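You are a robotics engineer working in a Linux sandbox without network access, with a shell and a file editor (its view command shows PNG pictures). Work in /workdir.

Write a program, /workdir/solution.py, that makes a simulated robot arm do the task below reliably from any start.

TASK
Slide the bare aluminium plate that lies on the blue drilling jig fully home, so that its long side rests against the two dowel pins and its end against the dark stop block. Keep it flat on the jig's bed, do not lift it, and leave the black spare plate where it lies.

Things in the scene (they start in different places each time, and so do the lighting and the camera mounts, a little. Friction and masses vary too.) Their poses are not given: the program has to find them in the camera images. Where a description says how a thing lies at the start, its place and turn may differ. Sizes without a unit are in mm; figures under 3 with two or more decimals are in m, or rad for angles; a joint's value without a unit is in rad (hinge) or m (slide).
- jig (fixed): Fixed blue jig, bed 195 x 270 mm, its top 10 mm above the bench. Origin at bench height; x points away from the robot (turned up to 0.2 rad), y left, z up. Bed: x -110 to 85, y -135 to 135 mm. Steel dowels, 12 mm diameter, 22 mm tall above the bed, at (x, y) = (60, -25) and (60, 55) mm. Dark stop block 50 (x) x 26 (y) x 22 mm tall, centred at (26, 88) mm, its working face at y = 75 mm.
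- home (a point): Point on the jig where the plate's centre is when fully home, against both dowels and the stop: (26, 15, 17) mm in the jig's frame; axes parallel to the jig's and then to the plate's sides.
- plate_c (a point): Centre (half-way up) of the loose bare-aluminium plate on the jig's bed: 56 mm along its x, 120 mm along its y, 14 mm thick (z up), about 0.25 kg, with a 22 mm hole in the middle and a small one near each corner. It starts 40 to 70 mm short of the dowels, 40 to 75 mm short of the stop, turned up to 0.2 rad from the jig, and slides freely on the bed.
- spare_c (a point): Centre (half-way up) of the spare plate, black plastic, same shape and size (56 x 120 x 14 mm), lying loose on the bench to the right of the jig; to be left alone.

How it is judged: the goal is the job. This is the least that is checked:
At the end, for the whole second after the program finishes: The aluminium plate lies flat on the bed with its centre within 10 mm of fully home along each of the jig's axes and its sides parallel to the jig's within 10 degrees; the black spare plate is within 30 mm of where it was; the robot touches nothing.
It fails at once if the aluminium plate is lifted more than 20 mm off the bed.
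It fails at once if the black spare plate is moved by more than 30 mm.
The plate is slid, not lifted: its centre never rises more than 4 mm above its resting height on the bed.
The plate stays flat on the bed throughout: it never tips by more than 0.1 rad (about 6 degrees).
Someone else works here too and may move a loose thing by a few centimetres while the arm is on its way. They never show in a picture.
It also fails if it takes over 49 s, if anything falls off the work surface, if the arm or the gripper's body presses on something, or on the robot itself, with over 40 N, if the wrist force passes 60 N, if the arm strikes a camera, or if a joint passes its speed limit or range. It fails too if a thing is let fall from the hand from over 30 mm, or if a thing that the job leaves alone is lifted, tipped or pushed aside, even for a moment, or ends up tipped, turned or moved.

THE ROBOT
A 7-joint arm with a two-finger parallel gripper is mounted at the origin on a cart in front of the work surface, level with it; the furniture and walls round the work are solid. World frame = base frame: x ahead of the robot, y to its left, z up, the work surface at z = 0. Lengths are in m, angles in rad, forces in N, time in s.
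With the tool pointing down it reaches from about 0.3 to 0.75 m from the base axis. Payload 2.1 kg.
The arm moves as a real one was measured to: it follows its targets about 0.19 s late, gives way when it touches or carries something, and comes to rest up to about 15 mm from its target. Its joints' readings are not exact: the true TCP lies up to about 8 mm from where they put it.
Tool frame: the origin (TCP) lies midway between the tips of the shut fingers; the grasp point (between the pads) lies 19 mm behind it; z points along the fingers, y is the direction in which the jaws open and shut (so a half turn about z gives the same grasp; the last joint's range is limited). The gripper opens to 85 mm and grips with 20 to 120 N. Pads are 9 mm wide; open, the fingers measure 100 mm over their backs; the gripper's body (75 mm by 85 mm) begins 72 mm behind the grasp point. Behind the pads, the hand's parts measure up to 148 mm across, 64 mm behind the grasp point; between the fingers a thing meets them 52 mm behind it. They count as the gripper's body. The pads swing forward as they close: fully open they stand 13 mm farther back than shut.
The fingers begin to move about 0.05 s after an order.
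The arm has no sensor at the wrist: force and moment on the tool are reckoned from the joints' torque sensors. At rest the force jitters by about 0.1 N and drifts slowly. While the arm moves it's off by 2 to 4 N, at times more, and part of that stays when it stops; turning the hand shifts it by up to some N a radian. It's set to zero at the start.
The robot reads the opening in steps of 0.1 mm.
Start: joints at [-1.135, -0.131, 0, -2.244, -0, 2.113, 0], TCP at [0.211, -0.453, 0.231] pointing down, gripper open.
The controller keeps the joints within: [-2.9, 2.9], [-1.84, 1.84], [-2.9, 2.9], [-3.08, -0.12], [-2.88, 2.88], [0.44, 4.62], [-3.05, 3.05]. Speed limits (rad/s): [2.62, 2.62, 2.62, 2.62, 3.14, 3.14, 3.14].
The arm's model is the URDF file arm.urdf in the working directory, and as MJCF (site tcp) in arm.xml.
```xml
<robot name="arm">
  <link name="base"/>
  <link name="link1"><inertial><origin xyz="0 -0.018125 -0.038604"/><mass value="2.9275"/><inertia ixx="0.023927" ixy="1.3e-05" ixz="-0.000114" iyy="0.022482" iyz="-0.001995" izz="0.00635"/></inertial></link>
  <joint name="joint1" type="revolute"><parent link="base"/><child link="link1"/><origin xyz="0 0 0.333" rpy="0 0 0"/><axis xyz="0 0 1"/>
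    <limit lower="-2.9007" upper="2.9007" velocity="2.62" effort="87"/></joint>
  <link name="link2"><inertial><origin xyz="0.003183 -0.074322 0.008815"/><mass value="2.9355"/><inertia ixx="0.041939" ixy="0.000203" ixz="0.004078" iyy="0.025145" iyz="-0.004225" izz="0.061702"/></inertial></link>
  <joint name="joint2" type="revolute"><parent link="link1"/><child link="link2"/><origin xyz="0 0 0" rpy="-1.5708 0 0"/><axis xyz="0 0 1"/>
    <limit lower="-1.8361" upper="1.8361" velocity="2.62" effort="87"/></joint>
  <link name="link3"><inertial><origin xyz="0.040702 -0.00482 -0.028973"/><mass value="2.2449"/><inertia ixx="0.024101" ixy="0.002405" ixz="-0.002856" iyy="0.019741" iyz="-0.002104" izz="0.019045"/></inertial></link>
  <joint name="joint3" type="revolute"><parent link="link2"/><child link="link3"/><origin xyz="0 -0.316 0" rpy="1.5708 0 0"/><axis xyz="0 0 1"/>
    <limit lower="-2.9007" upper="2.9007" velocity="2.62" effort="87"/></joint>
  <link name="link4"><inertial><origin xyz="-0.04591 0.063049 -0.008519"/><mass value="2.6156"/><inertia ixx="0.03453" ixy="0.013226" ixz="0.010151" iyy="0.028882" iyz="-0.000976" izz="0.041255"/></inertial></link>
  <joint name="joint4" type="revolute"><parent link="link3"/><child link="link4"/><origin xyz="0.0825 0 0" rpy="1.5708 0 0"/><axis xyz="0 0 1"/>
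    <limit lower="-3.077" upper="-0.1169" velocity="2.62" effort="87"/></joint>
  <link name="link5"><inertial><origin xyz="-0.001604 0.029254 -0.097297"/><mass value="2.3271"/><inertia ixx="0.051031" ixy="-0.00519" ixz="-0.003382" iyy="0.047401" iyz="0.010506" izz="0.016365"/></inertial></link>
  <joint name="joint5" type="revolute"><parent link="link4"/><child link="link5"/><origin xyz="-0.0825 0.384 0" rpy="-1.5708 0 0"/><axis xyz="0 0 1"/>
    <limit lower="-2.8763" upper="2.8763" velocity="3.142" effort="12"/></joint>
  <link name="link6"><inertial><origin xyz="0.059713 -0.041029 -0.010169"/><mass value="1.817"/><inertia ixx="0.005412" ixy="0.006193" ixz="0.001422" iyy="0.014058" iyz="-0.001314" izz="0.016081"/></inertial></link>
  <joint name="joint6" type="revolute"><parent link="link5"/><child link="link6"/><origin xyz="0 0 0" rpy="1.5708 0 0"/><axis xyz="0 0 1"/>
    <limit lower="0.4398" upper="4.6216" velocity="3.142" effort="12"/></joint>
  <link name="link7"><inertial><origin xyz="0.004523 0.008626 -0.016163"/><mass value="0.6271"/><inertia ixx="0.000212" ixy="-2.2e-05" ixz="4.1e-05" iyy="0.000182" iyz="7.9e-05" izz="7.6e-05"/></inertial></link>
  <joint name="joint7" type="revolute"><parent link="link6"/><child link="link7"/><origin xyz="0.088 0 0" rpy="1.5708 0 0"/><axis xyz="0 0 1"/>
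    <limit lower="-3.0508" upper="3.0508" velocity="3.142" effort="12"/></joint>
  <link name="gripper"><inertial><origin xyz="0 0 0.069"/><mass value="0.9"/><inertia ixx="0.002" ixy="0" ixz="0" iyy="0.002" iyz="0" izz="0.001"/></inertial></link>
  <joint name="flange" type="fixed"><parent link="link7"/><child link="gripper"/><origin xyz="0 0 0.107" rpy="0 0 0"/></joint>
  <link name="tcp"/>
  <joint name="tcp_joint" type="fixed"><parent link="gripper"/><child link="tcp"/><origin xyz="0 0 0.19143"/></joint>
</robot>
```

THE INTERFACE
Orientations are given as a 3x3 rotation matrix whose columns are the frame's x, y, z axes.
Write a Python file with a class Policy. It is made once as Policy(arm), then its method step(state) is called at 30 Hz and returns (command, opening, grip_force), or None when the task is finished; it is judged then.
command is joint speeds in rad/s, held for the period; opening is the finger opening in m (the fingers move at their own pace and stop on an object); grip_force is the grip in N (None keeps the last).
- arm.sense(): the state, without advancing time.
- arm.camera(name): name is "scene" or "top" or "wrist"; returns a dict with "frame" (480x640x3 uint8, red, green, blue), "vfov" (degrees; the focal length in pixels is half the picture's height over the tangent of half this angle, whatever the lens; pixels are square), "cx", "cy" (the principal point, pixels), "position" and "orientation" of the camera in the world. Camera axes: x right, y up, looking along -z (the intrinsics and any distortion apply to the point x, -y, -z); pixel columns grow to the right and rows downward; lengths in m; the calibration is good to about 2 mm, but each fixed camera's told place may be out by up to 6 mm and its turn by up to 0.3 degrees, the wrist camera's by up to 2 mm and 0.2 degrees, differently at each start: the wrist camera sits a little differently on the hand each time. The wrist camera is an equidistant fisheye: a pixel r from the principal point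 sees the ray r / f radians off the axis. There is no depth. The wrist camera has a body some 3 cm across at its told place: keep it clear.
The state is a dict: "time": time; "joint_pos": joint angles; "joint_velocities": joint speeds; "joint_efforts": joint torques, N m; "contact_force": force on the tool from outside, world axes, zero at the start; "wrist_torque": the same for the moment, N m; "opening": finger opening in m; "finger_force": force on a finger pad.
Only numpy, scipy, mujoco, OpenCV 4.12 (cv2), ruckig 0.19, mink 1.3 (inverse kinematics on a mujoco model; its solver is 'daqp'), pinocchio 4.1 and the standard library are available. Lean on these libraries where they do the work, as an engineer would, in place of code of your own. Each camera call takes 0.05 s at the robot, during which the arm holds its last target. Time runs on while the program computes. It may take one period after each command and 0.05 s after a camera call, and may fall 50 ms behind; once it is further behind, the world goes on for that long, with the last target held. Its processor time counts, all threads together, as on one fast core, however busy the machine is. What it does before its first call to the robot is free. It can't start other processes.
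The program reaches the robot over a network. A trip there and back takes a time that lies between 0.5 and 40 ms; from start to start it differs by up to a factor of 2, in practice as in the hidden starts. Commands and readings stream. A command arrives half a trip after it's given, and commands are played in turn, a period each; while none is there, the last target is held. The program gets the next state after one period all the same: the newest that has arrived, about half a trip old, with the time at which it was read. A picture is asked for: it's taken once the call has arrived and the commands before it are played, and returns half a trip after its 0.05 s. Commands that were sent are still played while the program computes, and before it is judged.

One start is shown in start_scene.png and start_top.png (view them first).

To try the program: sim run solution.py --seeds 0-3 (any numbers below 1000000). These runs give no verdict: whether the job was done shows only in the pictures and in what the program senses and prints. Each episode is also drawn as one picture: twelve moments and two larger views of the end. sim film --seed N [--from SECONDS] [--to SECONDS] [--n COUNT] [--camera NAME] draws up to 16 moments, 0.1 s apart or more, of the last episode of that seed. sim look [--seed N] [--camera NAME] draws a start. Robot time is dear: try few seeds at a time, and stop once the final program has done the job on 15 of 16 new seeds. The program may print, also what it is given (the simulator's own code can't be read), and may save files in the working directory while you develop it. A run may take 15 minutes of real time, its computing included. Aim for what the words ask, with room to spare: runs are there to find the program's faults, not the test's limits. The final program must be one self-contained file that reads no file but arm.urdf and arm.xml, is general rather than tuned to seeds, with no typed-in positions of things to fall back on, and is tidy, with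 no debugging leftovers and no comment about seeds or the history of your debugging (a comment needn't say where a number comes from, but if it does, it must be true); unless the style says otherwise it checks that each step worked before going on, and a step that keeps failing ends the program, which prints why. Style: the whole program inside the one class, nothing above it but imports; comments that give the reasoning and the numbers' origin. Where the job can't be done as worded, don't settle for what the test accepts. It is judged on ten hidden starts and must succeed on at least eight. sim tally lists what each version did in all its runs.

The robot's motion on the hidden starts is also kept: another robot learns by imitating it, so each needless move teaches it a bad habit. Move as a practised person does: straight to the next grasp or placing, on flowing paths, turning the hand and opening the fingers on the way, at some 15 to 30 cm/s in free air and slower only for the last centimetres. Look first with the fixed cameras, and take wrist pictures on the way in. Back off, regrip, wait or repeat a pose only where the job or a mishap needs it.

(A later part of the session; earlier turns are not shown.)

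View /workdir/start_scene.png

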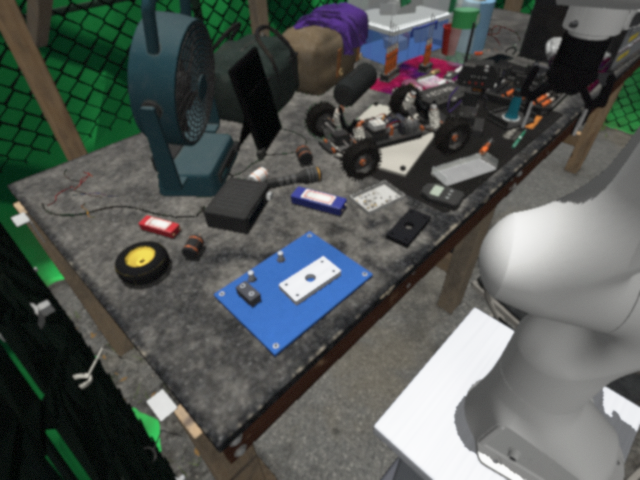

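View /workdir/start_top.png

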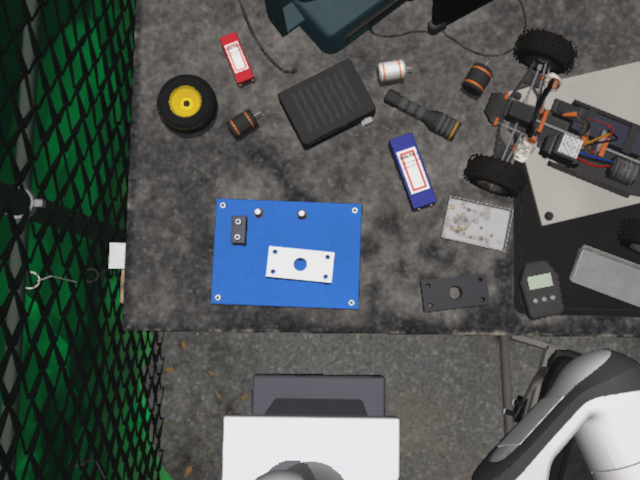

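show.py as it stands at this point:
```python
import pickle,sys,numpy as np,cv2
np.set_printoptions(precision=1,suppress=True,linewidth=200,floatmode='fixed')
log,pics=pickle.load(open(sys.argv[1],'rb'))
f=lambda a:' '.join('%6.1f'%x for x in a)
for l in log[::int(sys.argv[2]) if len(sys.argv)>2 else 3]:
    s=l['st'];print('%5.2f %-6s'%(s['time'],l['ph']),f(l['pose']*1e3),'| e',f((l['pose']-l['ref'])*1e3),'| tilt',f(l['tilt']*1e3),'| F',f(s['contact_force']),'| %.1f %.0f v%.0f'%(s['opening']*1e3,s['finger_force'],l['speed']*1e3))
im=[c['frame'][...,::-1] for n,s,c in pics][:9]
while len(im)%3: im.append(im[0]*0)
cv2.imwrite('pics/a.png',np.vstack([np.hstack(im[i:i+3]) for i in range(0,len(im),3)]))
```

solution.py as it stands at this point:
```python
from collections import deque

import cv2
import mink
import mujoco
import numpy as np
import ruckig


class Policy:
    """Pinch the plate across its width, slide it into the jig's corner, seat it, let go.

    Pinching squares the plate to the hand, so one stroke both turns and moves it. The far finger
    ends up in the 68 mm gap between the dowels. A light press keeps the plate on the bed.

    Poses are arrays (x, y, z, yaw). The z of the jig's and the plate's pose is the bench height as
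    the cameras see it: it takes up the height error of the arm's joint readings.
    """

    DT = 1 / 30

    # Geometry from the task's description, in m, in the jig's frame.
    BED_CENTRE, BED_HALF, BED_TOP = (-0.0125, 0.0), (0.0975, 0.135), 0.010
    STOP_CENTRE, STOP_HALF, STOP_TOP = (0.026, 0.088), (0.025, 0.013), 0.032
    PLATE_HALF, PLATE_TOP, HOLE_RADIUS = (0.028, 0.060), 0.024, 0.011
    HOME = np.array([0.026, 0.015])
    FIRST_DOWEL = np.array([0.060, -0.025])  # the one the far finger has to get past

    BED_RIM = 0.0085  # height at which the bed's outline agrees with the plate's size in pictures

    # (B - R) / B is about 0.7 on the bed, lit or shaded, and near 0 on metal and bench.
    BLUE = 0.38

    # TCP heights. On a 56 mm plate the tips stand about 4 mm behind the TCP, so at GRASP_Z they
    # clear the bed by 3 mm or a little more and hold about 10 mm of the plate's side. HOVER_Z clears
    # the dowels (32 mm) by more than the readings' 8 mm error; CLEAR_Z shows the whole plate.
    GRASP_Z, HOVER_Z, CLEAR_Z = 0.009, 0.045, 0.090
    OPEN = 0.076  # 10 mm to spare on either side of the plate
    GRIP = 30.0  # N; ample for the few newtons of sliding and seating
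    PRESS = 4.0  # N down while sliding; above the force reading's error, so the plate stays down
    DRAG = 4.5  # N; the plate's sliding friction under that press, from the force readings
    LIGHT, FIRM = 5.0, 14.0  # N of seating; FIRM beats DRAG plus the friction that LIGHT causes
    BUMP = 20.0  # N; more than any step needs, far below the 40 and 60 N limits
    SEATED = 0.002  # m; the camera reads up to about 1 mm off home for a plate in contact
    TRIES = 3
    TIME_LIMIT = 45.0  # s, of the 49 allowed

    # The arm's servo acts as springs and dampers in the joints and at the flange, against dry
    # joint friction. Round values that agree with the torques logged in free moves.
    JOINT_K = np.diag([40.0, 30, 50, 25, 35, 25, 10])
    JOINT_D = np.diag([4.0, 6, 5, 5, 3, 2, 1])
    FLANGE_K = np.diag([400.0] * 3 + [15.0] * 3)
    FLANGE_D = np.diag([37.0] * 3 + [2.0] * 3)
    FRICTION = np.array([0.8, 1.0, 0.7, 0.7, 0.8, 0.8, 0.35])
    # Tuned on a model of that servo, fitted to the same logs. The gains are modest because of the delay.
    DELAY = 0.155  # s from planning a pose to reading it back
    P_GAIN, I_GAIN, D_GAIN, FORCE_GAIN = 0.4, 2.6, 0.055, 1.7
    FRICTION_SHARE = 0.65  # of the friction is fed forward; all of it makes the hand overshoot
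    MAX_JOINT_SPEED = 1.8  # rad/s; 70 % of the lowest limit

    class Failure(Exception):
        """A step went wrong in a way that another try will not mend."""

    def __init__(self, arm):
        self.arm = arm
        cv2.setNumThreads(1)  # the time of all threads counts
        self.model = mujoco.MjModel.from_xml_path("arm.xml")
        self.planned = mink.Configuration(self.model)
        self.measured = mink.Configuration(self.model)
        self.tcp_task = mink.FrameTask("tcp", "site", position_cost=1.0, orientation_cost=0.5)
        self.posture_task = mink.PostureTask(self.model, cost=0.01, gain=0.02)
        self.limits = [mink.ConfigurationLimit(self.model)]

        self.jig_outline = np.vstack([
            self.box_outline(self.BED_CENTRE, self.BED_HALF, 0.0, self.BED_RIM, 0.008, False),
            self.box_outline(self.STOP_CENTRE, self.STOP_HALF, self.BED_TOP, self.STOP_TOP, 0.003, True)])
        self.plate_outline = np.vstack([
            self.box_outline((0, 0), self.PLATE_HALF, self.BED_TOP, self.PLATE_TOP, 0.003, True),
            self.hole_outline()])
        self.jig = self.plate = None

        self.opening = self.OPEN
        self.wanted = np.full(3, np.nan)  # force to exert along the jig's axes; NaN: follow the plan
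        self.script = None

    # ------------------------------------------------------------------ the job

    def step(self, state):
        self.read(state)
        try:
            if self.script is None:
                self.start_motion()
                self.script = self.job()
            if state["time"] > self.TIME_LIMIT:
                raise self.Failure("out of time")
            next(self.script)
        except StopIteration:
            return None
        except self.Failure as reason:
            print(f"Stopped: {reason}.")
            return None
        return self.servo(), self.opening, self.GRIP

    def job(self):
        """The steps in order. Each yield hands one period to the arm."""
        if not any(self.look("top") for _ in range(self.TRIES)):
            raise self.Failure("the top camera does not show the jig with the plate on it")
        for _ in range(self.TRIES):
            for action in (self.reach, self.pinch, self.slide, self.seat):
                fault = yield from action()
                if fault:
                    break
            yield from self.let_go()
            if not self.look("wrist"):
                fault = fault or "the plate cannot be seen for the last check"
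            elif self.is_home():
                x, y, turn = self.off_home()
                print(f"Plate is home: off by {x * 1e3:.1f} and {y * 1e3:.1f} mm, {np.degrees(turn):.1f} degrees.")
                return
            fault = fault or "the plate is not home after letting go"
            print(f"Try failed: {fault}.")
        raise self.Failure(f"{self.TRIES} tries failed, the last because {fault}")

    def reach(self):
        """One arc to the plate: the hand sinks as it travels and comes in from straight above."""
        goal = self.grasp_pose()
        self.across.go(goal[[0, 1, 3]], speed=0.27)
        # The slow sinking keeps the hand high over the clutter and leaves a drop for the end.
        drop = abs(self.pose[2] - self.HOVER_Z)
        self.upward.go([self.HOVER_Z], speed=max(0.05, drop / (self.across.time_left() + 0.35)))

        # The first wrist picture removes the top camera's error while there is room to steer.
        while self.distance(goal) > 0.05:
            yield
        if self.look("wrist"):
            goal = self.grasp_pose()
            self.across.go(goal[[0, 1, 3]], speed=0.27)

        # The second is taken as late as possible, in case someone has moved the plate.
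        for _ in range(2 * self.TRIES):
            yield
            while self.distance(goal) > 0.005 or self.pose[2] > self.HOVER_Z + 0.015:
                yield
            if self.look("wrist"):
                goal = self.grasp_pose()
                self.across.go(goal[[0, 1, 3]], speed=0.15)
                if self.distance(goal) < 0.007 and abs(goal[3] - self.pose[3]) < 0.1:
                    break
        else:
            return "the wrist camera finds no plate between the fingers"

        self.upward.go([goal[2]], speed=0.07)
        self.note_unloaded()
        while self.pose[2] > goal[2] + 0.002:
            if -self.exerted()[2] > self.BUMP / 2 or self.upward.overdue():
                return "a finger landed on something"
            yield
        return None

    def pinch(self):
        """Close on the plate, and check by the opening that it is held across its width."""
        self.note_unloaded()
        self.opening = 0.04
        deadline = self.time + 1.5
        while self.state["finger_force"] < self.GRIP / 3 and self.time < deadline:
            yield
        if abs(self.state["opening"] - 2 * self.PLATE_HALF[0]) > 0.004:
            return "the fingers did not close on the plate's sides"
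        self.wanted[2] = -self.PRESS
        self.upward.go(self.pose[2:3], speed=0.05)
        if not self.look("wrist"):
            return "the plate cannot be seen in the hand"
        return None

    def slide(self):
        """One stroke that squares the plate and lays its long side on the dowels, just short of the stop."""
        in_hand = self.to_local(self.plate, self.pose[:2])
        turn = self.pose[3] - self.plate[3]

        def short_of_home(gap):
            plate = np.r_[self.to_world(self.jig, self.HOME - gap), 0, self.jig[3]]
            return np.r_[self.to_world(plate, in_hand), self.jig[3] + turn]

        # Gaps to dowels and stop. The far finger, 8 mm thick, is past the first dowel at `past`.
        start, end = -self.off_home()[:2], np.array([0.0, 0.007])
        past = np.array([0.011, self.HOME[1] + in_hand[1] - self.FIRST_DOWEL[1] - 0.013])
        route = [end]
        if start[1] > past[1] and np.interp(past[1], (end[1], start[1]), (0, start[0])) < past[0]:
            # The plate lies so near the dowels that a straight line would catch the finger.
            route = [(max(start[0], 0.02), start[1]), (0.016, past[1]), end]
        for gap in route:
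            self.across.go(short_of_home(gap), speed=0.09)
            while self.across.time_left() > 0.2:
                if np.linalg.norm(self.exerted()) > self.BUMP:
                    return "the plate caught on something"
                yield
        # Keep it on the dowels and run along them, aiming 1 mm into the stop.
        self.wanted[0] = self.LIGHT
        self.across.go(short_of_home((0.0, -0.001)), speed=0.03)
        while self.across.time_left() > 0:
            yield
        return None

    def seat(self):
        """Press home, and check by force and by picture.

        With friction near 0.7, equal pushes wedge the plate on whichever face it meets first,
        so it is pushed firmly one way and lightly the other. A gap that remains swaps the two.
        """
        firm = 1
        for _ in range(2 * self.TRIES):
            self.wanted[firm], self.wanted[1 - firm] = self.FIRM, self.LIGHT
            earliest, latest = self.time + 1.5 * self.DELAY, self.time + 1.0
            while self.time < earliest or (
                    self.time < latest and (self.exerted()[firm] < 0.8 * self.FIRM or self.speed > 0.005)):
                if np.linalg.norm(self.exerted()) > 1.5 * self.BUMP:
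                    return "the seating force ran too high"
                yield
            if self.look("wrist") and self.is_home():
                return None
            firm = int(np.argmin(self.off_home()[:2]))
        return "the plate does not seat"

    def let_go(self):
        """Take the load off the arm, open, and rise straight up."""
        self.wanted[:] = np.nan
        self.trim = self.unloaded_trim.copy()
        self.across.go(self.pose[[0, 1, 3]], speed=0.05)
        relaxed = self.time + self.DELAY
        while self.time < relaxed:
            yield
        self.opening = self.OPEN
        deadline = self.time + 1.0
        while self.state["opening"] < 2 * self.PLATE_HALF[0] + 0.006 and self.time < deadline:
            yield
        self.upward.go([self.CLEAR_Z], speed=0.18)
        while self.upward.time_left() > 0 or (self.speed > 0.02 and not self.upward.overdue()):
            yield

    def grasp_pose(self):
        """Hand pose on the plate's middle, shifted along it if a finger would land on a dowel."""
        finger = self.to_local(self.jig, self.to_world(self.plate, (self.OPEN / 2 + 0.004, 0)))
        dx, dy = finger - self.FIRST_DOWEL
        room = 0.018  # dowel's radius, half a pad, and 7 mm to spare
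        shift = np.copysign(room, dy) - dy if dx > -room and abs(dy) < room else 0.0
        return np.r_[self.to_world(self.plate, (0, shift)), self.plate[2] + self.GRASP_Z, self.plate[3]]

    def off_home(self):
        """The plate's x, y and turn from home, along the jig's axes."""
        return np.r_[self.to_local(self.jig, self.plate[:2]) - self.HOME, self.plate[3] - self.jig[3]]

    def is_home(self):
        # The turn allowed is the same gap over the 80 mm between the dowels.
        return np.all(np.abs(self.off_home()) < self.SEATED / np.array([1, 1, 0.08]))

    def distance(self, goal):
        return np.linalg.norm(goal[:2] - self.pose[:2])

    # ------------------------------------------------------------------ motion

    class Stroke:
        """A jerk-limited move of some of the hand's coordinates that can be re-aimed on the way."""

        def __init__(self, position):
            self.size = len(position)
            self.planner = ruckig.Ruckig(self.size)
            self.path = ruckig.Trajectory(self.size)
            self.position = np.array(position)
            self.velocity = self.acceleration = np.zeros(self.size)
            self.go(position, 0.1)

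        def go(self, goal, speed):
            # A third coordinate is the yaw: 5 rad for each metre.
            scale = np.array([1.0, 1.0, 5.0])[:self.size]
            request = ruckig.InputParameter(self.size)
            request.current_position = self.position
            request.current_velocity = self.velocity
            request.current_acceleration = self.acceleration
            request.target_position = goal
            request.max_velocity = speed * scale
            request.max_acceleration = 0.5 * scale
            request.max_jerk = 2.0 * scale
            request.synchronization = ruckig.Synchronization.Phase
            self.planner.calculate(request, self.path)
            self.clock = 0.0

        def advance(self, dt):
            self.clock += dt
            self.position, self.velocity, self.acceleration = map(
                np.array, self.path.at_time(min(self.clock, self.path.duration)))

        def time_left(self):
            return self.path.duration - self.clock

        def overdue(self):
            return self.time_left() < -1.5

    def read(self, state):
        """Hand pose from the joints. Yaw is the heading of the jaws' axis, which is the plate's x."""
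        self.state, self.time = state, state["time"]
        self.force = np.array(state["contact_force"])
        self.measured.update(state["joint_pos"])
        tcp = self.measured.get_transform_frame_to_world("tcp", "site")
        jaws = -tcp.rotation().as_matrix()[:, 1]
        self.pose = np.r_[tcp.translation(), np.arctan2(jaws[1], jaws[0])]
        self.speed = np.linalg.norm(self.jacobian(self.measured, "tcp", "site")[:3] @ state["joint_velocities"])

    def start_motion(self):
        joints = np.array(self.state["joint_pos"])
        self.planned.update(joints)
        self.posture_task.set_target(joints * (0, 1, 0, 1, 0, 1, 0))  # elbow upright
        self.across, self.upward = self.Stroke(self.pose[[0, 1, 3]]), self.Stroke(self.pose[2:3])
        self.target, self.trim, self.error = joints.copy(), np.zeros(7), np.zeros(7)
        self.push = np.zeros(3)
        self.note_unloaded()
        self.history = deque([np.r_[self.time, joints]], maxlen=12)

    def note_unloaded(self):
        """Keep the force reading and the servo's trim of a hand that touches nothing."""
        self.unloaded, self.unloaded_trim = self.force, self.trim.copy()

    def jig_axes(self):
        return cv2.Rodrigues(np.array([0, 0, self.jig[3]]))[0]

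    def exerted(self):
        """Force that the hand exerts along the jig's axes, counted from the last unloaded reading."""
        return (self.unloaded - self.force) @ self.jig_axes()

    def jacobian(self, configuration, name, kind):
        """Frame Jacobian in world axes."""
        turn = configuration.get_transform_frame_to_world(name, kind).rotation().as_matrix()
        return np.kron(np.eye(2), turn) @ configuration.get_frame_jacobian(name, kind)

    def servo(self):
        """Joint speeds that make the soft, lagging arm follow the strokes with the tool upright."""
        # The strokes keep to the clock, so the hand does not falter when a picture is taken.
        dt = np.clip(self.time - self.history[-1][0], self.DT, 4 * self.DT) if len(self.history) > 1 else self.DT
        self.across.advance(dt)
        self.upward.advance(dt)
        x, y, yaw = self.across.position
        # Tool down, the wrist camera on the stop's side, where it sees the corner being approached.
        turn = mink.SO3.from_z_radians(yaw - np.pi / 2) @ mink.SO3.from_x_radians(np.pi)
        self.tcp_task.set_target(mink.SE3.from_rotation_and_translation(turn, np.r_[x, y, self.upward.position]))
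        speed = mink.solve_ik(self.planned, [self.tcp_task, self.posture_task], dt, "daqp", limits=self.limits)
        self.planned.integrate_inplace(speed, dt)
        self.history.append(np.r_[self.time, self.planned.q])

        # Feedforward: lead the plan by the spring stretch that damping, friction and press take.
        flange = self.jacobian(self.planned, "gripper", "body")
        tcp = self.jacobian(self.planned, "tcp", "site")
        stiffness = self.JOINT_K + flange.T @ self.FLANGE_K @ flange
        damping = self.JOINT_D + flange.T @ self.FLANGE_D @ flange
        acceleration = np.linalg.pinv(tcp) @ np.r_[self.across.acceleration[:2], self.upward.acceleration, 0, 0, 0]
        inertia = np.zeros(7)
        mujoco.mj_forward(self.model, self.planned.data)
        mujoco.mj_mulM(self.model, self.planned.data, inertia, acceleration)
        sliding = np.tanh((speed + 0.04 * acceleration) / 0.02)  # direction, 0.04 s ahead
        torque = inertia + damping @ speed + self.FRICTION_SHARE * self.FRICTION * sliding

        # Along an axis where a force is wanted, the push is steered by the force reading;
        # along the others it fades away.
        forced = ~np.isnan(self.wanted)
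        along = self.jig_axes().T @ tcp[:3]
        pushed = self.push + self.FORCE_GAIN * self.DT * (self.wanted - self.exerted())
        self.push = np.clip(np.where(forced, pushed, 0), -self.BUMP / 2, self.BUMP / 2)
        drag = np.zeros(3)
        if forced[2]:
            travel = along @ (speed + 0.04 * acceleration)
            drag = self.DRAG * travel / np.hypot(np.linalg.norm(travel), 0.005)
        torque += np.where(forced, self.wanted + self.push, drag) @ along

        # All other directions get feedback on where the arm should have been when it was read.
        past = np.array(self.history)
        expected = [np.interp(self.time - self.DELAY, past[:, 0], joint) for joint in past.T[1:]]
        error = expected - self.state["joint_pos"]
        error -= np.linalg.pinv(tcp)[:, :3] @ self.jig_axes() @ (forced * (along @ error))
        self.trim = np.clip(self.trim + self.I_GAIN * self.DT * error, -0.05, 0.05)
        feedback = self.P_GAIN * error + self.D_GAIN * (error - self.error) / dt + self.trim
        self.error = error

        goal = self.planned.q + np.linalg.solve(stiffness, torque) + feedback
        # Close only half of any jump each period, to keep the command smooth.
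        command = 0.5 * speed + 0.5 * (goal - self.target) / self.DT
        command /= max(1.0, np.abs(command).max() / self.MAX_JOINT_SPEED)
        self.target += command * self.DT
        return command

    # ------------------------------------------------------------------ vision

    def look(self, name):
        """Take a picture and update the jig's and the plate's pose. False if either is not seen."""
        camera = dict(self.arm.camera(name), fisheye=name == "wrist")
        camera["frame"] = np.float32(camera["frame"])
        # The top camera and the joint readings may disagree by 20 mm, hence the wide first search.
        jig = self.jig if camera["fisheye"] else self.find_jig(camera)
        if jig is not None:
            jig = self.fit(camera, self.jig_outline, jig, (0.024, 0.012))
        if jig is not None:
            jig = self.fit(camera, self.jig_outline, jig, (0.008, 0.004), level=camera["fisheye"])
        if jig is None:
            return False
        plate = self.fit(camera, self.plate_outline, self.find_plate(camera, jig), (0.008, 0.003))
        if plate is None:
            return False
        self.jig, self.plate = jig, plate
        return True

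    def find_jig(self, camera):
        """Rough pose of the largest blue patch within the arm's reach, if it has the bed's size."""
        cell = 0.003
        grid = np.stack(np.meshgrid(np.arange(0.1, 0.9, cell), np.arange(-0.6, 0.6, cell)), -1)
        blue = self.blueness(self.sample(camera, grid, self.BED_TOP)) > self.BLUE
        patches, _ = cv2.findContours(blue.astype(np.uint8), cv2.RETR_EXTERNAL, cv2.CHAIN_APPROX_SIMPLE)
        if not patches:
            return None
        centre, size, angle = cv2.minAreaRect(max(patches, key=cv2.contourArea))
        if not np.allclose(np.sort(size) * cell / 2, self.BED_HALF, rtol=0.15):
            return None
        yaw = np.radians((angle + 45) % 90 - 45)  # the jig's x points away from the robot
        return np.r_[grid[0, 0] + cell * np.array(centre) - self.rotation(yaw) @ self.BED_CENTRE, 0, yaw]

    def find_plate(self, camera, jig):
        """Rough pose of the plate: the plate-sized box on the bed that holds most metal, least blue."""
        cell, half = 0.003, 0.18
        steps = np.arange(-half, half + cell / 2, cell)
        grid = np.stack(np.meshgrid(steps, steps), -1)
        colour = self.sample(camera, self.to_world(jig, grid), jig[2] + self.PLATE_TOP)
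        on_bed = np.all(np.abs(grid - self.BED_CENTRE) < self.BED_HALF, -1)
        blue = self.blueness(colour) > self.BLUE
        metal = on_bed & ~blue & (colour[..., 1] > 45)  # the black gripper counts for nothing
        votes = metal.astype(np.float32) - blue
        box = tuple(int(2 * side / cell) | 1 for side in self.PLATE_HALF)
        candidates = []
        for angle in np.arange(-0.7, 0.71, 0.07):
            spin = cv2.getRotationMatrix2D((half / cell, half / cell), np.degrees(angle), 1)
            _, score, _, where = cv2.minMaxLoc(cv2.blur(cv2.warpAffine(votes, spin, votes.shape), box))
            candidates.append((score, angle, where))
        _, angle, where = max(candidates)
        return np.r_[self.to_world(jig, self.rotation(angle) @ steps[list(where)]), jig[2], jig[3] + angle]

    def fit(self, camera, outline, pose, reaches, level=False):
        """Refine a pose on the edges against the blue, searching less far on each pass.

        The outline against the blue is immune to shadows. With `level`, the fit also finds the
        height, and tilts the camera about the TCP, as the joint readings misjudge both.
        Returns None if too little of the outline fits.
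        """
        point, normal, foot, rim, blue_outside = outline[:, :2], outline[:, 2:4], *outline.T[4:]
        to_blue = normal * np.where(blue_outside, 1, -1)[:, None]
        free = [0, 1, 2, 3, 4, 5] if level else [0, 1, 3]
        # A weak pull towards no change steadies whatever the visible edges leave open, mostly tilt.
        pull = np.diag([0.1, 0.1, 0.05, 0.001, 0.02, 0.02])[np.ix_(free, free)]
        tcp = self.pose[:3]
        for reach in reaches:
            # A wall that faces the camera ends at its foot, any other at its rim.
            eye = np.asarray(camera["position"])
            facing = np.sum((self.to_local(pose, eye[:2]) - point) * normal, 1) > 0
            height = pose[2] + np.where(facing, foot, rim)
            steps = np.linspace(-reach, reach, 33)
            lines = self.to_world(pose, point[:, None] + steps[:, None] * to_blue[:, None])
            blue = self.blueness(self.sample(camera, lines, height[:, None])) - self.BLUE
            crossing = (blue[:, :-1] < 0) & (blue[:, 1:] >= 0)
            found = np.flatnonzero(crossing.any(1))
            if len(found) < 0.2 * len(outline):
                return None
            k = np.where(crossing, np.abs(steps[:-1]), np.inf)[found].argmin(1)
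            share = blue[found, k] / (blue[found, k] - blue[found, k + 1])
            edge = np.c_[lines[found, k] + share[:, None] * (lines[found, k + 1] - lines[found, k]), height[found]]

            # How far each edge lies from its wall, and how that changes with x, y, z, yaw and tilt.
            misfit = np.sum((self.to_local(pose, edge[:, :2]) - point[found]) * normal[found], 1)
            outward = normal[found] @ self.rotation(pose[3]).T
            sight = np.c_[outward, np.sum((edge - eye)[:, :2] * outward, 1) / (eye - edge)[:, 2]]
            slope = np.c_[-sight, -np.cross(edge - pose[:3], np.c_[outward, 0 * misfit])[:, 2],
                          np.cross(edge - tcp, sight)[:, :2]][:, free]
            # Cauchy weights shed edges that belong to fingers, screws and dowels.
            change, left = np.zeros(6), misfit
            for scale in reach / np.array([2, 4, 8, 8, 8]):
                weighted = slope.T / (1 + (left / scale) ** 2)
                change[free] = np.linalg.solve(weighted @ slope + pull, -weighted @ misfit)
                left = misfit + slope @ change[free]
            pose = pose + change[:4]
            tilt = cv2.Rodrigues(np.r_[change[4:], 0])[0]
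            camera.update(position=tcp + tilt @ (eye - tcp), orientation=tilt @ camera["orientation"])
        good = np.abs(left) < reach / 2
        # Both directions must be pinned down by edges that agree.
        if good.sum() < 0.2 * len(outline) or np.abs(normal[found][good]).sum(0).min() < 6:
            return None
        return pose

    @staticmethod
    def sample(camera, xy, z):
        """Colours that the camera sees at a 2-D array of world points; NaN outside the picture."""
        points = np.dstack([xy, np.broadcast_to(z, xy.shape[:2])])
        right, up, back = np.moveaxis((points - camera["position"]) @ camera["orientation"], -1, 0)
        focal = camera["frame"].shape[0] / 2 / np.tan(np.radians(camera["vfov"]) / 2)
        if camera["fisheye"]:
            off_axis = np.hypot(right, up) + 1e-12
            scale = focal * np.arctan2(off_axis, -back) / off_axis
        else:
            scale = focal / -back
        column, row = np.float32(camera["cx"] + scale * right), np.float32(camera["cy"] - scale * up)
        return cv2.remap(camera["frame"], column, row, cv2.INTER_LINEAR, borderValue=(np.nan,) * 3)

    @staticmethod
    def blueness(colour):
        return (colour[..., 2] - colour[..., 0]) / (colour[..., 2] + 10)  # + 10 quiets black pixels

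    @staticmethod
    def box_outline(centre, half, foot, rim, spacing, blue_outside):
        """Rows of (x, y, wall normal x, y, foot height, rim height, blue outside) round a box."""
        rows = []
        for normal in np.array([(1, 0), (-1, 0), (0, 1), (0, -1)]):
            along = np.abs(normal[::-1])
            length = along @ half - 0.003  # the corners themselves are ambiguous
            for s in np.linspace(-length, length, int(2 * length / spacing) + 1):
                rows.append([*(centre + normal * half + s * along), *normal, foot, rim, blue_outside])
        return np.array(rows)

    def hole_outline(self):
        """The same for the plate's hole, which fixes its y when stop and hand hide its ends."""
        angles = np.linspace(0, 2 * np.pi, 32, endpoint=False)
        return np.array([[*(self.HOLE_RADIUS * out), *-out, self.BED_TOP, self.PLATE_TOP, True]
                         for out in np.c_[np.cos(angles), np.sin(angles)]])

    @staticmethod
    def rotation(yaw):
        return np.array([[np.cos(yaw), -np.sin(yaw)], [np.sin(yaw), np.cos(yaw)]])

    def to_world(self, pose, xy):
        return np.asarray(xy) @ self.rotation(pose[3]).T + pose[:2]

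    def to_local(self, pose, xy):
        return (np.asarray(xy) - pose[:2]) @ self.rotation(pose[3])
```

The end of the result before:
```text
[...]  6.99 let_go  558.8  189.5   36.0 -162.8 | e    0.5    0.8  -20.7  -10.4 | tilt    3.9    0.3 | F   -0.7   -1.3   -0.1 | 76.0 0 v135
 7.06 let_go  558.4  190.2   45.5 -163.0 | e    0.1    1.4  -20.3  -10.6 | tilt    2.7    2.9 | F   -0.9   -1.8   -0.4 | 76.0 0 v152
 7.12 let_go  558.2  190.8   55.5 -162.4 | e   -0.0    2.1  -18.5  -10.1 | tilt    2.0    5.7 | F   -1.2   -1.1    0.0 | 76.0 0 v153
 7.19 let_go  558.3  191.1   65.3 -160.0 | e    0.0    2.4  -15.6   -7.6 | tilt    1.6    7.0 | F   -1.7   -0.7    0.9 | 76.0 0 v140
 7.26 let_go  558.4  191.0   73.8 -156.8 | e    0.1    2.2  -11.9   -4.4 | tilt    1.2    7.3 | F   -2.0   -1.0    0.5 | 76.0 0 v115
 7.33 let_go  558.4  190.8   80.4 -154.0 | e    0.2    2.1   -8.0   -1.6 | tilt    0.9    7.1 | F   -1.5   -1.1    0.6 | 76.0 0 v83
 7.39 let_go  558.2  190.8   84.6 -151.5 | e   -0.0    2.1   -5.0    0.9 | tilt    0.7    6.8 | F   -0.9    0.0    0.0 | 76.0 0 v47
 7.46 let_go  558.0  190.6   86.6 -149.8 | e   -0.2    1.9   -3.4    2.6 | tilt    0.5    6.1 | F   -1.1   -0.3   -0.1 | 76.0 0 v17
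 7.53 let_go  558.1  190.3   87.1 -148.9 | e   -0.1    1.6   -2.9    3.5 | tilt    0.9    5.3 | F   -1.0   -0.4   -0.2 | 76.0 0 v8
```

```bash
cd /workdir; python - <<'E'
s=open('solution.py').read()
def rep(a,b):
    global s
    assert s.count(a)==1,a
    s=s.replace(a,b)
def between(a,b,new):
    global s
    i=s.index(a); j=s.index(b,i); s=s[:i]+new+s[j:]
rep("np.array([0.0, 0.007])","np.array([-0.001, 0.005])")
rep("(end[1], start[1]), (0, start[0])","(end[1], start[1]), (end[0], start[0])")
rep("short_of_home((0.0, -0.001))","short_of_home((-0.001, -0.001))")
between("    DRAG = ","    BUMP =","""    WEIGHT, SLIDING_FRICTION = 2.5, 0.7  # the plate's weight in N; friction from the force readings
    LIGHT, FIRM = 4.5, 13.0  # N of seating; FIRM beats the 8 N of friction from weight, PRESS and LIGHT
""")
between("        drag = np.zeros(3)","        torque += np.where","""        # While the plate is pressed on something, the hand also has to overcome its friction.
        drag = self.SLIDING_FRICTION * (np.nansum(np.abs(self.wanted)) + self.WEIGHT * forced[2])
        travel = ~forced * (along @ (speed + 0.04 * acceleration))
        drag = drag * travel / np.hypot(np.linalg.norm(travel), 0.005)
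""")
rep('''            return "the plate cannot be seen in the hand"
''','''            return "the plate cannot be seen in the hand"
        if abs(self.to_local(self.plate, self.pose[:2])[1]) > 0.022:
            return "the plate is held so far from its middle that a finger would meet a dowel"
''')
between("        # The first wrist picture","        # The second is","""        # The first wrist picture removes the top camera's error while there is room to steer.
        if self.distance(goal) > 0.05:
            while self.distance(goal) > 0.05:
                yield
            if self.look("wrist"):
                goal = self.grasp_pose()
                self.across.go(goal[[0, 1, 3]], speed=0.27)

""")
open('solution.py','w').write(s)
E
cat solution.py tail.py > dev.py; sim run dev.py --seeds 4-9; for f in $(ls data/r*|tail -3); do python show.py $f 2 | grep -E 'slide|seat' | cut -c1-150; echo; done
```

```text
seed 4: ran (8.64 s)
  peaks (forces smoothed over 0.04 s; joint_speed as a share of its limit): {'wrist_N': 14.27, 'joint_speed': 0.33}
  printed:
    0.00 top True 59ms tcp [ 211.4 -453.7  232.1  436. ] jig [ 444.8  113.6    0.  -172.8] plate [ 411.7   72.     0.  -302.9] off [ -51.5  -61.6 -130.1] [0. 0. 0.]
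    2.32 wrist True 39ms tcp [ 396.8   25.5  110.4 -242.4] jig [ 450.8  113.2    2.8 -143.8] plate [ 418.1   69.8    2.8 -273.6] off [ -52.1  -62.6 -129.8] [-0.7  4.1  1.1]
    3.13 wrist True 32ms tcp [ 418.3   66.5   59.7 -271.2] jig [ 451.3  113.1    1.8 -141.7] plate [ 419.1   70.4    1.8 -272. ] off [ -51.9  -61.8 -130.2] [-0.1  2.9  1.1]
    4.12 wrist True 37ms tcp [ 419.6   69.6   12.4 -269.7] jig [ 451.8  115.2    2.5 -139.6] plate [ 418.1   72.     2.5 -267.8] off [ -53.3  -62.5 -128.1] [-4.2  3.7 19. ]
    5.87 wrist True 36ms tcp [ 482.7  122.3   13.9 -143.2] jig [ 453.2  112.9    2.6 -140.6] plate [ 480.9  124.2    2.6 -141.6] off [-0.2  0.1 -1. ] [ -3.9 -10.    0.3]
    7.28 wrist True 36ms tcp [ 483.8  123.6   87.4 -141.9] jig [ 453.3  111.7    2.4 -142.3] plate [ 480.8  122.4    2.4 -143.4] off [-0.3 -0.4 -1.2] [1.7 2.6 0. ]
    Plate is home: off by -0.3 and -0.4 mm, -0.1 degrees.
    data/r1799219694513.pkl
seed 5: ran (8.47 s)
  peaks (forces smoothed over 0.04 s; joint_speed as a share of its limit): {'wrist_N': 15.58, 'joint_speed': 0.36}
  printed:
    0.00 top True 66ms tcp [ 211.4 -453.7  232.1  436. ] jig [504.4  41.2   0.  -89.6] plate [ 458.4   -1.2    0.  -270.8] off [ -68.   -61.3 -181.2] [0. 0. 0.]
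    2.08 wrist True 36ms tcp [ 439.6  -41.2  114.4 -214.3] jig [507.2  43.1   4.2 -65.6] plate [ 461.3   -1.2    4.2 -247. ] off [ -68.9  -62.2 -181.5] [ 3.   0.4 -0.5]
    2.90 wrist True 34ms tcp [ 462.2   -4.3   59.6 -244.1] jig [507.4  44.    3.6 -62.8] plate [ 462.    -0.5    3.6 -243.7] off [ -68.6  -62.2 -180.8] [ 2.9 -0.7  0.2]
    3.85 wrist True 26ms tcp [ 462.7   -1.3   14.  -244.6] jig [507.8  44.9   3.9 -63.5] plate [ 461.6    0.4    3.9 -241.1] off [ -69.2  -62.3 -177.7] [-3.1 -2.2 16.7]
    5.73 wrist True 31ms tcp [537.   54.7  15.4 -68.2] jig [508.8  42.5   3.7 -62.6] plate [535.4  55.8   3.7 -64.7] off [-0.2  0.  -2.2] [ -1.  -14.5   1.7]
    7.12 wrist True 27ms tcp [538.   55.9  87.3 -67.4] jig [508.7  41.3   3.3 -64.7] plate [535.3  53.7   3.3 -66.2] off [-0.3 -0.9 -1.6] [ 1.9 -0.4 -1.1]
    Plate is home: off by -0.3 and -0.9 mm, -0.1 degrees.
    data/r1799219693380.pkl
seed 6: ran (8.37 s, 0.1 s of it while the program computed)
  peaks (forces smoothed over 0.04 s; joint_speed as a share of its limit): {'wrist_N': 15.28, 'joint_speed': 0.33}
  printed:
    0.00 top True 510ms tcp [ 211.4 -453.7  232.1  436. ] jig [474.3  23.6   0.  -46.7] plate [ 458.4  -13.2    0.  -115.3] off [-40.2 -52.5 -68.7] [0. 0. 0.]
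    2.08 wrist True 25ms tcp [438.4 -54.1 116.  -69.7] jig [474.3  24.8   5.3 -26.4] plate [458.6 -12.9   5.3 -94.7] off [-40.7 -53.1 -68.4] [ 0.5 -1.   0.3]
    2.93 wrist True 36ms tcp [459.3 -15.7  57.9 -92.8] jig [475.6  25.    5.3 -24.8] plate [460.1 -12.5   5.3 -93.4] off [-40.6 -52.8 -68.6] [ 1.9 -1.4  0.7]
    3.88 wrist True 28ms tcp [460.4 -13.5  15.8 -91.3] jig [475.5  26.5   5.8 -23. ] plate [459.2 -11.5   5.8 -90.4] off [-41.4 -53.4 -67.4] [-2.2 -2.2 14.1]
    5.67 wrist True 37ms tcp [504.8  38.   16.9 -24. ] jig [477.3  25.2   5.7 -23.1] plate [503.4  39.1   5.7 -22.4] off [-0.3 -0.5  0.7] [ -3.5 -15.6   3.1]
    7.03 wrist True 38ms tcp [505.7  38.9  87.4 -25.6] jig [477.2  23.9   5.2 -25.5] plate [503.3  37.5   5.2 -27.1] off [-0.3 -0.8 -1.7] [ 1.1 -0.7  0.1]
    Plate is home: off by -0.3 and -0.8 mm, -0.1 degrees.
    data/r1799219694032.pkl
seed 7: ran (8.57 s, 0.07 s of it while the program computed)
  peaks (forces smoothed over 0.04 s; joint_speed as a share of its limit): {'wrist_N': 15.39, 'joint_speed': 0.3}
  printed:
    0.00 top True 419ms tcp [ 211.4 -453.7  232.1  436. ] jig [ 512.5   60.8    0.  -107.5] plate [474.7  35.3   0.   20.1] off [-60.8 -44.4 127.6] [0. 0. 0.]
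    2.22 wrist True 24ms tcp [454.5  -8.8 112.   51.8] jig [510.5  59.6   4.6 -85.4] plate [472.6  33.2   4.6  42.2] off [-61.4 -44.6 127.6] [ 0.2 -0.8 -0.5]
    3.03 wrist True 35ms tcp [473.1  30.   59.5  42.9] jig [512.   60.    4.9 -83.4] plate [474.2  33.6   4.9  43.9] off [-61.5 -44.4 127.4] [ 0.3 -0.8  0.3]
    3.95 wrist True 35ms tcp [474.6  32.7  15.7  43.2] jig [511.7  61.    4.9 -82.9] plate [472.   34.5   4.9  47. ] off [-63.4 -44.7 129.9] [-3.7 -2.6 14.2]
    5.83 wrist True 36ms tcp [542.7  70.7  17.1 -86.3] jig [513.4  59.6   5.  -82.8] plate [540.2  72.1   5.  -82. ] off [-0.3 -0.3  0.7] [ -6.5 -14.3   2. ]
    7.22 wrist True 35ms tcp [543.6  71.9  87.3 -84.8] jig [513.   58.3   4.7 -84.8] plate [539.9  70.4   4.7 -84.7] off [-0.2 -0.6  0.1] [ 0.2 -1.4  0.7]
    Plate is home: off by -0.2 and -0.6 mm, 0.0 degrees.
    data/r1799219694949.pkl
seed 8: ran (8.64 s)
  peaks (forces smoothed over 0.04 s; joint_speed as a share of its limit): {'wrist_N': 15.06, 'joint_speed': 0.29}
  printed:
    0.00 top True 42ms tcp [ 211.4 -453.7  232.1  435.9] jig [477.4  68.6   0.  114.6] plate [465.2  20.5   0.   62. ] off [-43.6 -61.5 -52.5] [0. 0. 0.]
    2.15 wrist True 35ms tcp [445.6 -22.3 113.2  90.4] jig [478.   70.    4.5 136.8] plate [466.3  20.8   4.5  85.4] off [-44.3 -62.2 -51.4] [-0.1  3.1 -0.1]
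    2.97 wrist True 30ms tcp [467.3  17.6  59.9  85.9] jig [478.4  68.9   3.9 138.5] plate [466.8  20.5   3.9  87.2] off [-44.2 -61.3 -51.3] [-0.8  1.7 -0.6]
    3.92 wrist True 23ms tcp [467.5  19.8  14.3  87.3] jig [478.4  70.6   4.6 139.8] plate [464.9  21.4   4.6  88. ] off [-46.2 -61.9 -51.8] [-3.9  2.6 15.5]
    5.88 wrist True 37ms tcp [506.6  86.9  15.4 137.1] jig [480.2  69.5   4.5 139.7] plate [503.6  87.7   4.5 139.9] off [-0.3 -0.2  0.2] [ -1.7 -11.7   2.6]
    7.29 wrist True 35ms tcp [507.1  87.8  87.2 137.7] jig [480.4  68.2   4.  137.7] plate [503.8  85.6   4.  136.4] off [-0.4 -1.  -1.3] [-1.2  2.2 -1.2]
    Plate is home: off by -0.4 and -1.0 mm, -0.1 degrees.
    data/r1799219727973.pkl
seed 9: ran (8.54 s)
  peaks (forces smoothed over 0.04 s; joint_speed as a share of its limit): {'wrist_N': 14.65, 'joint_speed': 0.26}
  printed:
    0.00 top True 61ms tcp [ 211.4 -453.7  232.1  436. ] jig [482.9 126.1   0.  108.1] plate [463.6  96.1   0.  271.5] off [-48.5 -42.7 163.4] [0. 0. 0.]
    2.42 wrist True 26ms tcp [446.1  50.3 107.3 280.2] jig [476.8 123.3   4.2 133.8] plate [457.7  92.6   4.2 301.6] off [-49.  -42.8 167.8] [-1.3  0.6 -0.8]
    3.23 wrist True 31ms tcp [458.3  89.5  58.8 301. ] jig [477.9 123.6   4.4 135. ] plate [458.9  92.7   4.4 301.5] off [-49.  -43.1 166.5] [ 0.4  0.6 -1.4]
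    4.18 wrist True 21ms tcp [459.2  92.   14.8 301.5] jig [477.9 124.7   4.9 136.1] plate [457.6  93.5   4.9 303.6] off [-50.4 -43.1 167.5] [-3.7 -1.3 14.2]
    5.81 wrist True 27ms tcp [504.1 141.2  16.  134.6] jig [479.2 123.9   5.  136.4] plate [502.6 142.5   5.  137.5] off [-0.3  0.2  1.1] [ -1.1 -15.3   0.9]
    7.19 wrist True 30ms tcp [504.8 142.5  87.3 136.9] jig [479.2 122.5   4.6 134.1] plate [502.7 140.    4.6 135.1] off [-0.4 -0.8  1. ] [-0.6 -1.9 -1.3]
    Plate is home: off by -0.4 and -0.8 mm, 0.1 degrees.
    data/r1799219728897.pkl
seed 4 drawn, picture: /workdir/pics/film_19_4.png
seed 5 drawn, picture: /workdir/pics/film_19_5.png
seed 6 drawn, picture: /workdir/pics/film_19_6.png
seed 7 drawn, picture: /workdir/pics/film_19_7.png
seed 8 drawn, picture: /workdir/pics/film_19_8.png
seed 9 drawn, picture: /workdir/pics/film_19_9.png
6 run
 3.95 slide   474.6   32.7   15.7   43.2 | e    0.4   -0.9    1.7   -0.8 | tilt    3.1   -4.9 | F   -3.7   -2.6   14.2 | 55.2 12 v15
 4.07 slide   474.9   33.0   16.2   39.7 | e   -0.4   -1.1    1.4   -2.1 | tilt    3.5   -4.8 | F   -0.9   -1.4    0.2 | 54.0 32 v2
 4.13 slide   475.1   33.1   16.3   39.4 | e   -2.5   -2.2    0.8    2.0 | tilt    3.7   -4.8 | F   -2.2   -2.5    0.4 | 54.0 32 v5
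 4.20 slide   476.0   33.9   16.3   37.0 | e   -5.5   -3.3    0.6    7.3 | tilt    4.4   -3.8 | F   -2.5   -3.0   -0.5 | 54.0 32 v34
 4.27 slide   479.0   35.8   16.4   34.7 | e   -7.7   -4.0    0.7   15.0 | tilt    6.8   -2.2 | F   -3.9   -3.9    2.5 | 54.0 33 v69
 4.33 slide   483.4   38.1   16.4   31.3 | e   -9.2   -4.5    0.7   22.9 | tilt    8.1   -0.8 | F   -3.9   -3.0    2.5 | 54.0 33 v82
 4.40 slide   488.6   40.6   16.5   22.9 | e  -10.0   -4.9    0.8   26.2 | tilt    7.6   -0.0 | F   -3.1   -2.6    2.5 | 54.0 32 v90
 4.47 slide   494.3   43.4   16.5   11.4 | e  -10.3   -5.1    0.8   26.2 | tilt    6.7    0.2 | F   -1.6   -2.2    2.5 | 54.0 32 v100
 4.53 slide   500.4   46.3   16.5   -0.8 | e  -10.3   -5.1    0.8   25.7 | tilt    6.3    0.3 | F   -2.4   -1.8    3.4 | 54.0 32 v103
 4.60 slide   506.4   49.2   16.6  -12.4 | e  -10.2   -5.1    0.9   25.6 | tilt    6.0    0.6 | F   -2.6   -2.1    3.1 | 54.0 32 v100
 4.67 slide   512.3   52.2   16.6  -23.9 | e  -10.3   -5.1    0.9   25.7 | tilt    5.8    0.8 | F   -2.3   -1.6    2.4 | 54.0 32 v98
 4.73 slide   518.2   55.0   16.7  -35.6 | e  -10.4   -5.1    1.0   25.5 | tilt    5.6    1.0 | F   -2.2   -2.3    3.2 | 54.0 32 v95
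 4.80 slide   523.9   57.8   16.7  -47.3 | e   -9.9   -5.0    1.1   24.1 | tilt    5.4    1.1 | F   -2.7   -2.9    3.9 | 54.0 32 v96
 4.87 slide   529.5   60.5   16.8  -58.7 | e   -8.5   -4.3    1.1   20.7 | tilt    5.3    1.2 | F   -2.0   -2.1    3.3 | 54.0 32 v89
 4.93 slide   534.5   62.9   16.8  -68.8 | e   -5.9   -3.1    1.2   15.3 | tilt    5.2    1.1 | F   -1.6   -3.0    2.4 | 54.0 32 v77
 5.00 slide   538.5   64.7   16.9  -76.6 | e   -2.8   -1.9    1.2    8.7 | tilt    5.1    1.0 | F   -1.5   -2.5    3.0 | 54.0 32 v55
 5.07 slide   541.6   66.9   17.0  -80.9 | e    0.7   -0.5    1.3    4.6 | tilt    6.8    2.4 | F   -1.0   -3.7    2.0 | 54.0 32 v63
 5.13 slide   542.4   68.5   17.0  -83.0 | e    2.3    0.2    1.3    2.7 | tilt    6.1    3.2 | F   -2.9   -5.1    2.1 | 54.0 32 v20
 5.20 slide   542.1   70.4   17.0  -84.0 | e    2.8    1.3    1.3    1.9 | tilt    6.1    4.2 | F   -0.5  -11.3   -0.1 | 54.0 32 v4
 5.27 slide   542.2   70.3   17.1  -85.1 | e    2.9    0.3    1.4    0.9 | tilt    6.4    2.8 | F   -1.0   -5.6   -1.5 | 54.0 32 v4
 5.33 slide   542.2   70.2   17.0  -85.7 | e    2.1   -0.6    1.3    0.5 | tilt    6.6    1.5 | F   -1.6   -6.1   -0.1 | 54.0 32 v5
 5.40 slide   542.4   70.3   17.0  -86.5 | e    1.2   -1.4    1.4   -0.1 | tilt    6.9    0.4 | F   -5.4   -6.9    4.1 | 54.0 33 v4
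 5.47 slide   542.4   70.3   17.0  -86.8 | e    0.4   -2.1    1.3   -0.3 | tilt    5.8   -0.6 | F   -5.9   -7.1    3.9 | 54.0 33 v1
 5.53 slide   542.5   70.3   17.0  -86.7 | e    0.2   -2.3    1.4   -0.1 | tilt    3.3   -1.5 | F   -6.9   -7.0    3.7 | 54.0 33 v1
 5.60 seat    542.6   70.0   17.1  -86.8 | e    0.4   -2.6    1.4   -0.1 | tilt    2.1   -2.1 | F   -5.8   -3.9    2.4 | 54.0 33 v3
 5.67 seat    542.7   69.9   17.0  -87.1 | e    0.4   -2.7    1.4   -0.4 | tilt    2.3   -2.1 | F   -6.6   -1.5    2.7 | 54.0 33 v3
 5.73 seat    542.7   70.4   17.1  -86.6 | e    0.4   -2.2    1.4    0.0 | tilt    2.4   -1.3 | F   -6.2   -9.9    2.2 | 54.0 32 v1
 5.80 seat    542.7   70.6   17.1  -86.3 | e    0.5   -2.0    1.5    0.4 | tilt    2.5   -0.6 | F   -6.2  -13.5    2.0 | 54.0 32 v1

 4.01 slide   467.6   20.0   14.8   83.7 | e    0.4   -1.2    1.4   -4.0 | tilt    1.6   -4.6 | F    0.5    1.4    1.7 | 54.1 32 v2
 4.08 slide   467.6   20.0   14.8   83.3 | e   -0.7   -2.9    0.7   -5.8 | tilt    1.4   -4.8 | F    0.2    1.0    0.9 | 54.1 32 v1
 4.14 slide   467.7   20.6   14.8   83.1 | e   -2.7   -5.7    0.6   -8.8 | tilt    1.6   -4.7 | F   -0.5    0.3   -0.2 | 54.1 32 v23
 4.21 slide   468.3   23.3   14.8   84.2 | e   -5.2   -7.7    0.6  -11.7 | tilt    2.1   -3.2 | F   -2.2   -0.1    1.4 | 54.1 32 v62
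 4.28 slide   470.3   28.2   14.9   89.8 | e   -6.8   -8.5    0.6  -10.9 | tilt    3.9   -1.6 | F   -1.8    0.2    2.5 | 54.1 32 v95
 4.34 slide   473.7   34.2   15.0   98.1 | e   -7.2   -8.5    0.7   -7.6 | tilt    6.8   -0.2 | F   -1.7    0.0    3.4 | 54.1 32 v110
 4.41 slide   477.4   40.3   15.1  106.2 | e   -7.4   -8.5    0.8   -4.5 | tilt    8.2    0.7 | F   -2.3    0.4    3.5 | 54.1 32 v102
 4.47 slide   480.9   45.8   15.1  112.0 | e   -7.7   -8.9    0.8   -3.7 | tilt    7.3    1.1 | F   -2.6   -0.4    2.8 | 54.1 32 v96
 4.54 slide   484.5   51.0   15.1  116.5 | e   -7.9   -9.7    0.8   -4.2 | tilt    5.8    1.1 | F   -3.0   -0.1    3.3 | 54.1 32 v96
 4.61 slide   488.3   56.3   15.1  120.8 | e   -7.9  -10.5    0.8   -4.9 | tilt    5.0    1.2 | F   -3.5   -0.5    3.2 | 54.1 32 v99
 4.67 slide   492.2   61.7   15.1  125.3 | e   -7.6  -10.8    0.8   -5.2 | tilt    4.6    1.4 | F   -2.8   -0.2    3.8 | 54.1 32 v100
 4.74 slide   496.1   67.1   15.2  129.6 | e   -6.8  -10.1    0.9   -4.8 | tilt    4.4    1.4 | F   -2.3    0.6    3.1 | 54.1 32 v100
 4.81 slide   499.7   72.3   15.2  133.7 | e   -5.3   -8.2    0.9   -3.5 | tilt    3.9    1.5 | F   -2.2    1.0    2.8 | 54.1 32 v88
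 4.88 slide   502.6   76.7   15.2  137.8 | e   -3.3   -5.4    0.9   -0.4 | tilt    3.4    1.6 | F   -1.6    0.7    2.5 | 54.1 32 v69
 4.94 slide   504.8   79.8   15.2  140.1 | e   -1.3   -2.5    1.0    1.8 | tilt    3.3    1.8 | F   -2.2    0.3    2.7 | 54.1 32 v51
 5.01 slide   506.7   82.1   15.3  139.9 | e    0.6    0.4    1.1    1.4 | tilt    5.2    3.0 | F   -2.4    2.7    1.8 | 54.1 32 v28
 5.08 slide   507.3   81.6   15.4  137.9 | e    1.2    0.8    1.1   -0.6 | tilt    5.7    1.8 | F   -6.3    7.8    4.4 | 54.1 33 v16
 5.14 slide   507.6   79.5   15.4  135.4 | e    1.5   -0.9    1.1   -3.1 | tilt    5.9   -0.5 | F   -6.7    7.9    4.3 | 54.1 33 v41
 5.21 slide   507.8   76.9   15.4  134.8 | e    1.8   -4.1    1.1   -3.8 | tilt    5.8   -2.6 | F   -6.2    7.2    3.8 | 54.1 33 v31
 5.28 slide   507.8   76.7   15.4  135.1 | e    1.9   -5.8    1.1   -3.6 | tilt    5.5   -1.7 | F   -4.4   -2.5    3.2 | 54.1 32 v4
 5.34 slide   507.6   77.7   15.4  134.5 | e    1.7   -6.7    1.1   -4.3 | tilt    5.3   -1.3 | F   -3.8   -4.1    3.0 | 54.1 32 v33
 5.41 slide   507.1   81.2   15.4  135.8 | e    1.3   -5.2    1.1   -3.1 | tilt    5.0    0.9 | F   -2.5   -2.4    2.0 | 54.1 32 v75
 5.47 slide   506.6   86.8   15.4  139.0 | e    0.9   -1.2    1.1    0.1 | tilt    4.9    4.1 | F   -1.1  -25.6    4.5 | 54.1 32 v10
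 5.54 slide   506.6   86.5   15.4  138.0 | e    0.9   -2.2    1.1   -1.0 | tilt    5.1    1.8 | F   -2.8   -3.6    3.2 | 54.1 32 v1
 5.61 slide   506.6   86.4   15.4  138.0 | e    1.0   -2.3    1.1   -1.1 | tilt    5.3    0.7 | F   -2.8   -3.0    2.5 | 54.1 32 v2
 5.67 seat    506.7   86.3   15.4  137.3 | e    1.0   -2.5    1.1   -1.8 | tilt    5.4    0.1 | F   -3.4    0.4    2.4 | 54.1 32 v2
 5.74 seat    506.6   86.5   15.4  136.9 | e    1.0   -2.3    1.1   -2.3 | tilt    5.5   -0.3 | F   -2.9   -3.9    2.4 | 54.1 32 v5
 5.81 seat    506.6   86.8   15.4  136.9 | e    0.9   -2.0    1.1   -2.2 | tilt    5.6   -0.3 | F   -2.0   -9.6    2.6 | 54.1 32 v1

 4.28 slide   459.6   92.3   15.5  299.0 | e   -0.0   -1.0    1.5   -0.2 | tilt    3.5   -4.2 | F   -0.5   -0.2   -3.2 | 54.0 32 v12
 4.34 slide   459.4   92.4   15.3  298.7 | e   -1.8   -2.5    0.7    5.8 | tilt    3.0   -4.2 | F   -1.0   -1.3    1.9 | 54.0 32 v4
 4.41 slide   459.8   92.8   15.4  297.5 | e   -4.8   -5.3    0.6   16.8 | tilt    3.4   -3.7 | F   -2.0   -1.3   -1.5 | 54.0 32 v23
 4.47 slide   461.7   95.1   15.5  294.8 | e   -7.7   -7.6    0.7   31.8 | tilt    4.8   -1.5 | F   -4.0   -3.1    1.2 | 54.0 32 v64
 4.54 slide   465.6   98.8   15.6  285.2 | e   -9.5   -9.4    0.8   43.1 | tilt    7.1    0.5 | F   -3.5   -3.8    2.6 | 54.0 32 v94
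 4.61 slide   470.7  103.6   15.6  267.8 | e  -10.4  -10.3    0.8   47.6 | tilt    8.1    1.4 | F   -3.3   -4.1    2.8 | 54.0 32 v113
 4.67 slide   476.4  109.1   15.7  245.9 | e  -10.7  -10.5    0.9   47.7 | tilt    7.7    1.5 | F   -2.4   -4.8    1.7 | 54.0 32 v126
 4.74 slide   482.5  115.1   15.7  223.2 | e  -10.4  -10.1    0.9   46.3 | tilt    7.0    1.7 | F   -2.5   -4.1    1.9 | 54.0 32 v128
 4.81 slide   488.6  121.1   15.8  201.1 | e   -9.4   -9.0    1.0   42.8 | tilt    6.3    2.0 | F   -2.9   -2.3    1.7 | 54.0 32 v124
 4.88 slide   494.2  126.5   15.8  180.0 | e   -7.5   -7.1    1.0   35.3 | tilt    5.4    2.0 | F   -2.2   -3.2    2.8 | 54.0 32 v108
 4.94 slide   498.8  130.9   15.8  161.5 | e   -4.9   -4.7    1.0   24.1 | tilt    4.5    1.7 | F   -3.0   -2.9    2.4 | 54.0 32 v84
 5.01 slide   502.2  133.9   15.9  147.5 | e   -2.2   -2.4    1.1   12.6 | tilt    4.1    1.4 | F   -3.3   -2.9    2.6 | 54.0 32 v51
 5.08 slide   504.7  136.5   15.9  140.4 | e    0.2   -0.0    1.1    5.7 | tilt    5.5    2.7 | F   -5.6   -7.4    5.5 | 54.0 33 v26
 5.14 slide   504.7  136.6   15.9  137.0 | e    0.3   -0.1    1.1    2.4 | tilt    3.2    1.7 | F   -5.2   -3.7    1.8 | 54.0 33 v2
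 5.21 slide   504.7  136.7   15.9  134.9 | e    0.4   -0.8    1.1    0.4 | tilt    3.2    1.3 | F   -4.7   -4.1    1.4 | 54.0 32 v2
 5.28 slide   504.6  136.9   16.0  133.9 | e    0.5   -2.0    1.1   -0.4 | tilt    3.4    0.8 | F   -4.0   -6.4    1.1 | 54.0 32 v9
 5.34 slide   504.3  138.6   15.9  133.3 | e    0.2   -2.1    1.1   -0.9 | tilt    3.2    1.6 | F   -1.7   -4.4   -1.2 | 54.0 32 v48
 5.41 slide   504.2  140.8   16.0  134.0 | e    0.3   -1.1    1.1   -0.1 | tilt    3.7    2.2 | F   -4.3   -5.1    3.3 | 54.0 33 v9
 5.47 slide   504.2  140.8   16.0  133.4 | e    0.4   -1.6    1.2   -0.6 | tilt    4.0    0.9 | F   -3.4   -8.1    1.8 | 54.0 33 v3
 5.54 slide   504.3  140.7   16.0  133.2 | e    0.5   -1.7    1.2   -0.8 | tilt    4.3   -0.1 | F   -3.7   -6.9    1.4 | 54.0 33 v2
 5.61 seat    504.3  140.6   16.0  133.4 | e    0.5   -1.9    1.2   -0.6 | tilt    4.3   -0.4 | F   -4.4   -3.1    1.6 | 54.0 33 v2
 5.67 seat    504.2  140.8   16.0  133.8 | e    0.4   -1.6    1.2   -0.1 | tilt    4.1    0.1 | F   -2.8   -7.4    1.2 | 54.0 32 v1
 5.74 seat    504.1  141.1   16.0  134.4 | e    0.3   -1.3    1.2    0.5 | tilt    4.0    0.8 | F   -1.4  -13.2    0.8 | 54.0 32 v1
```

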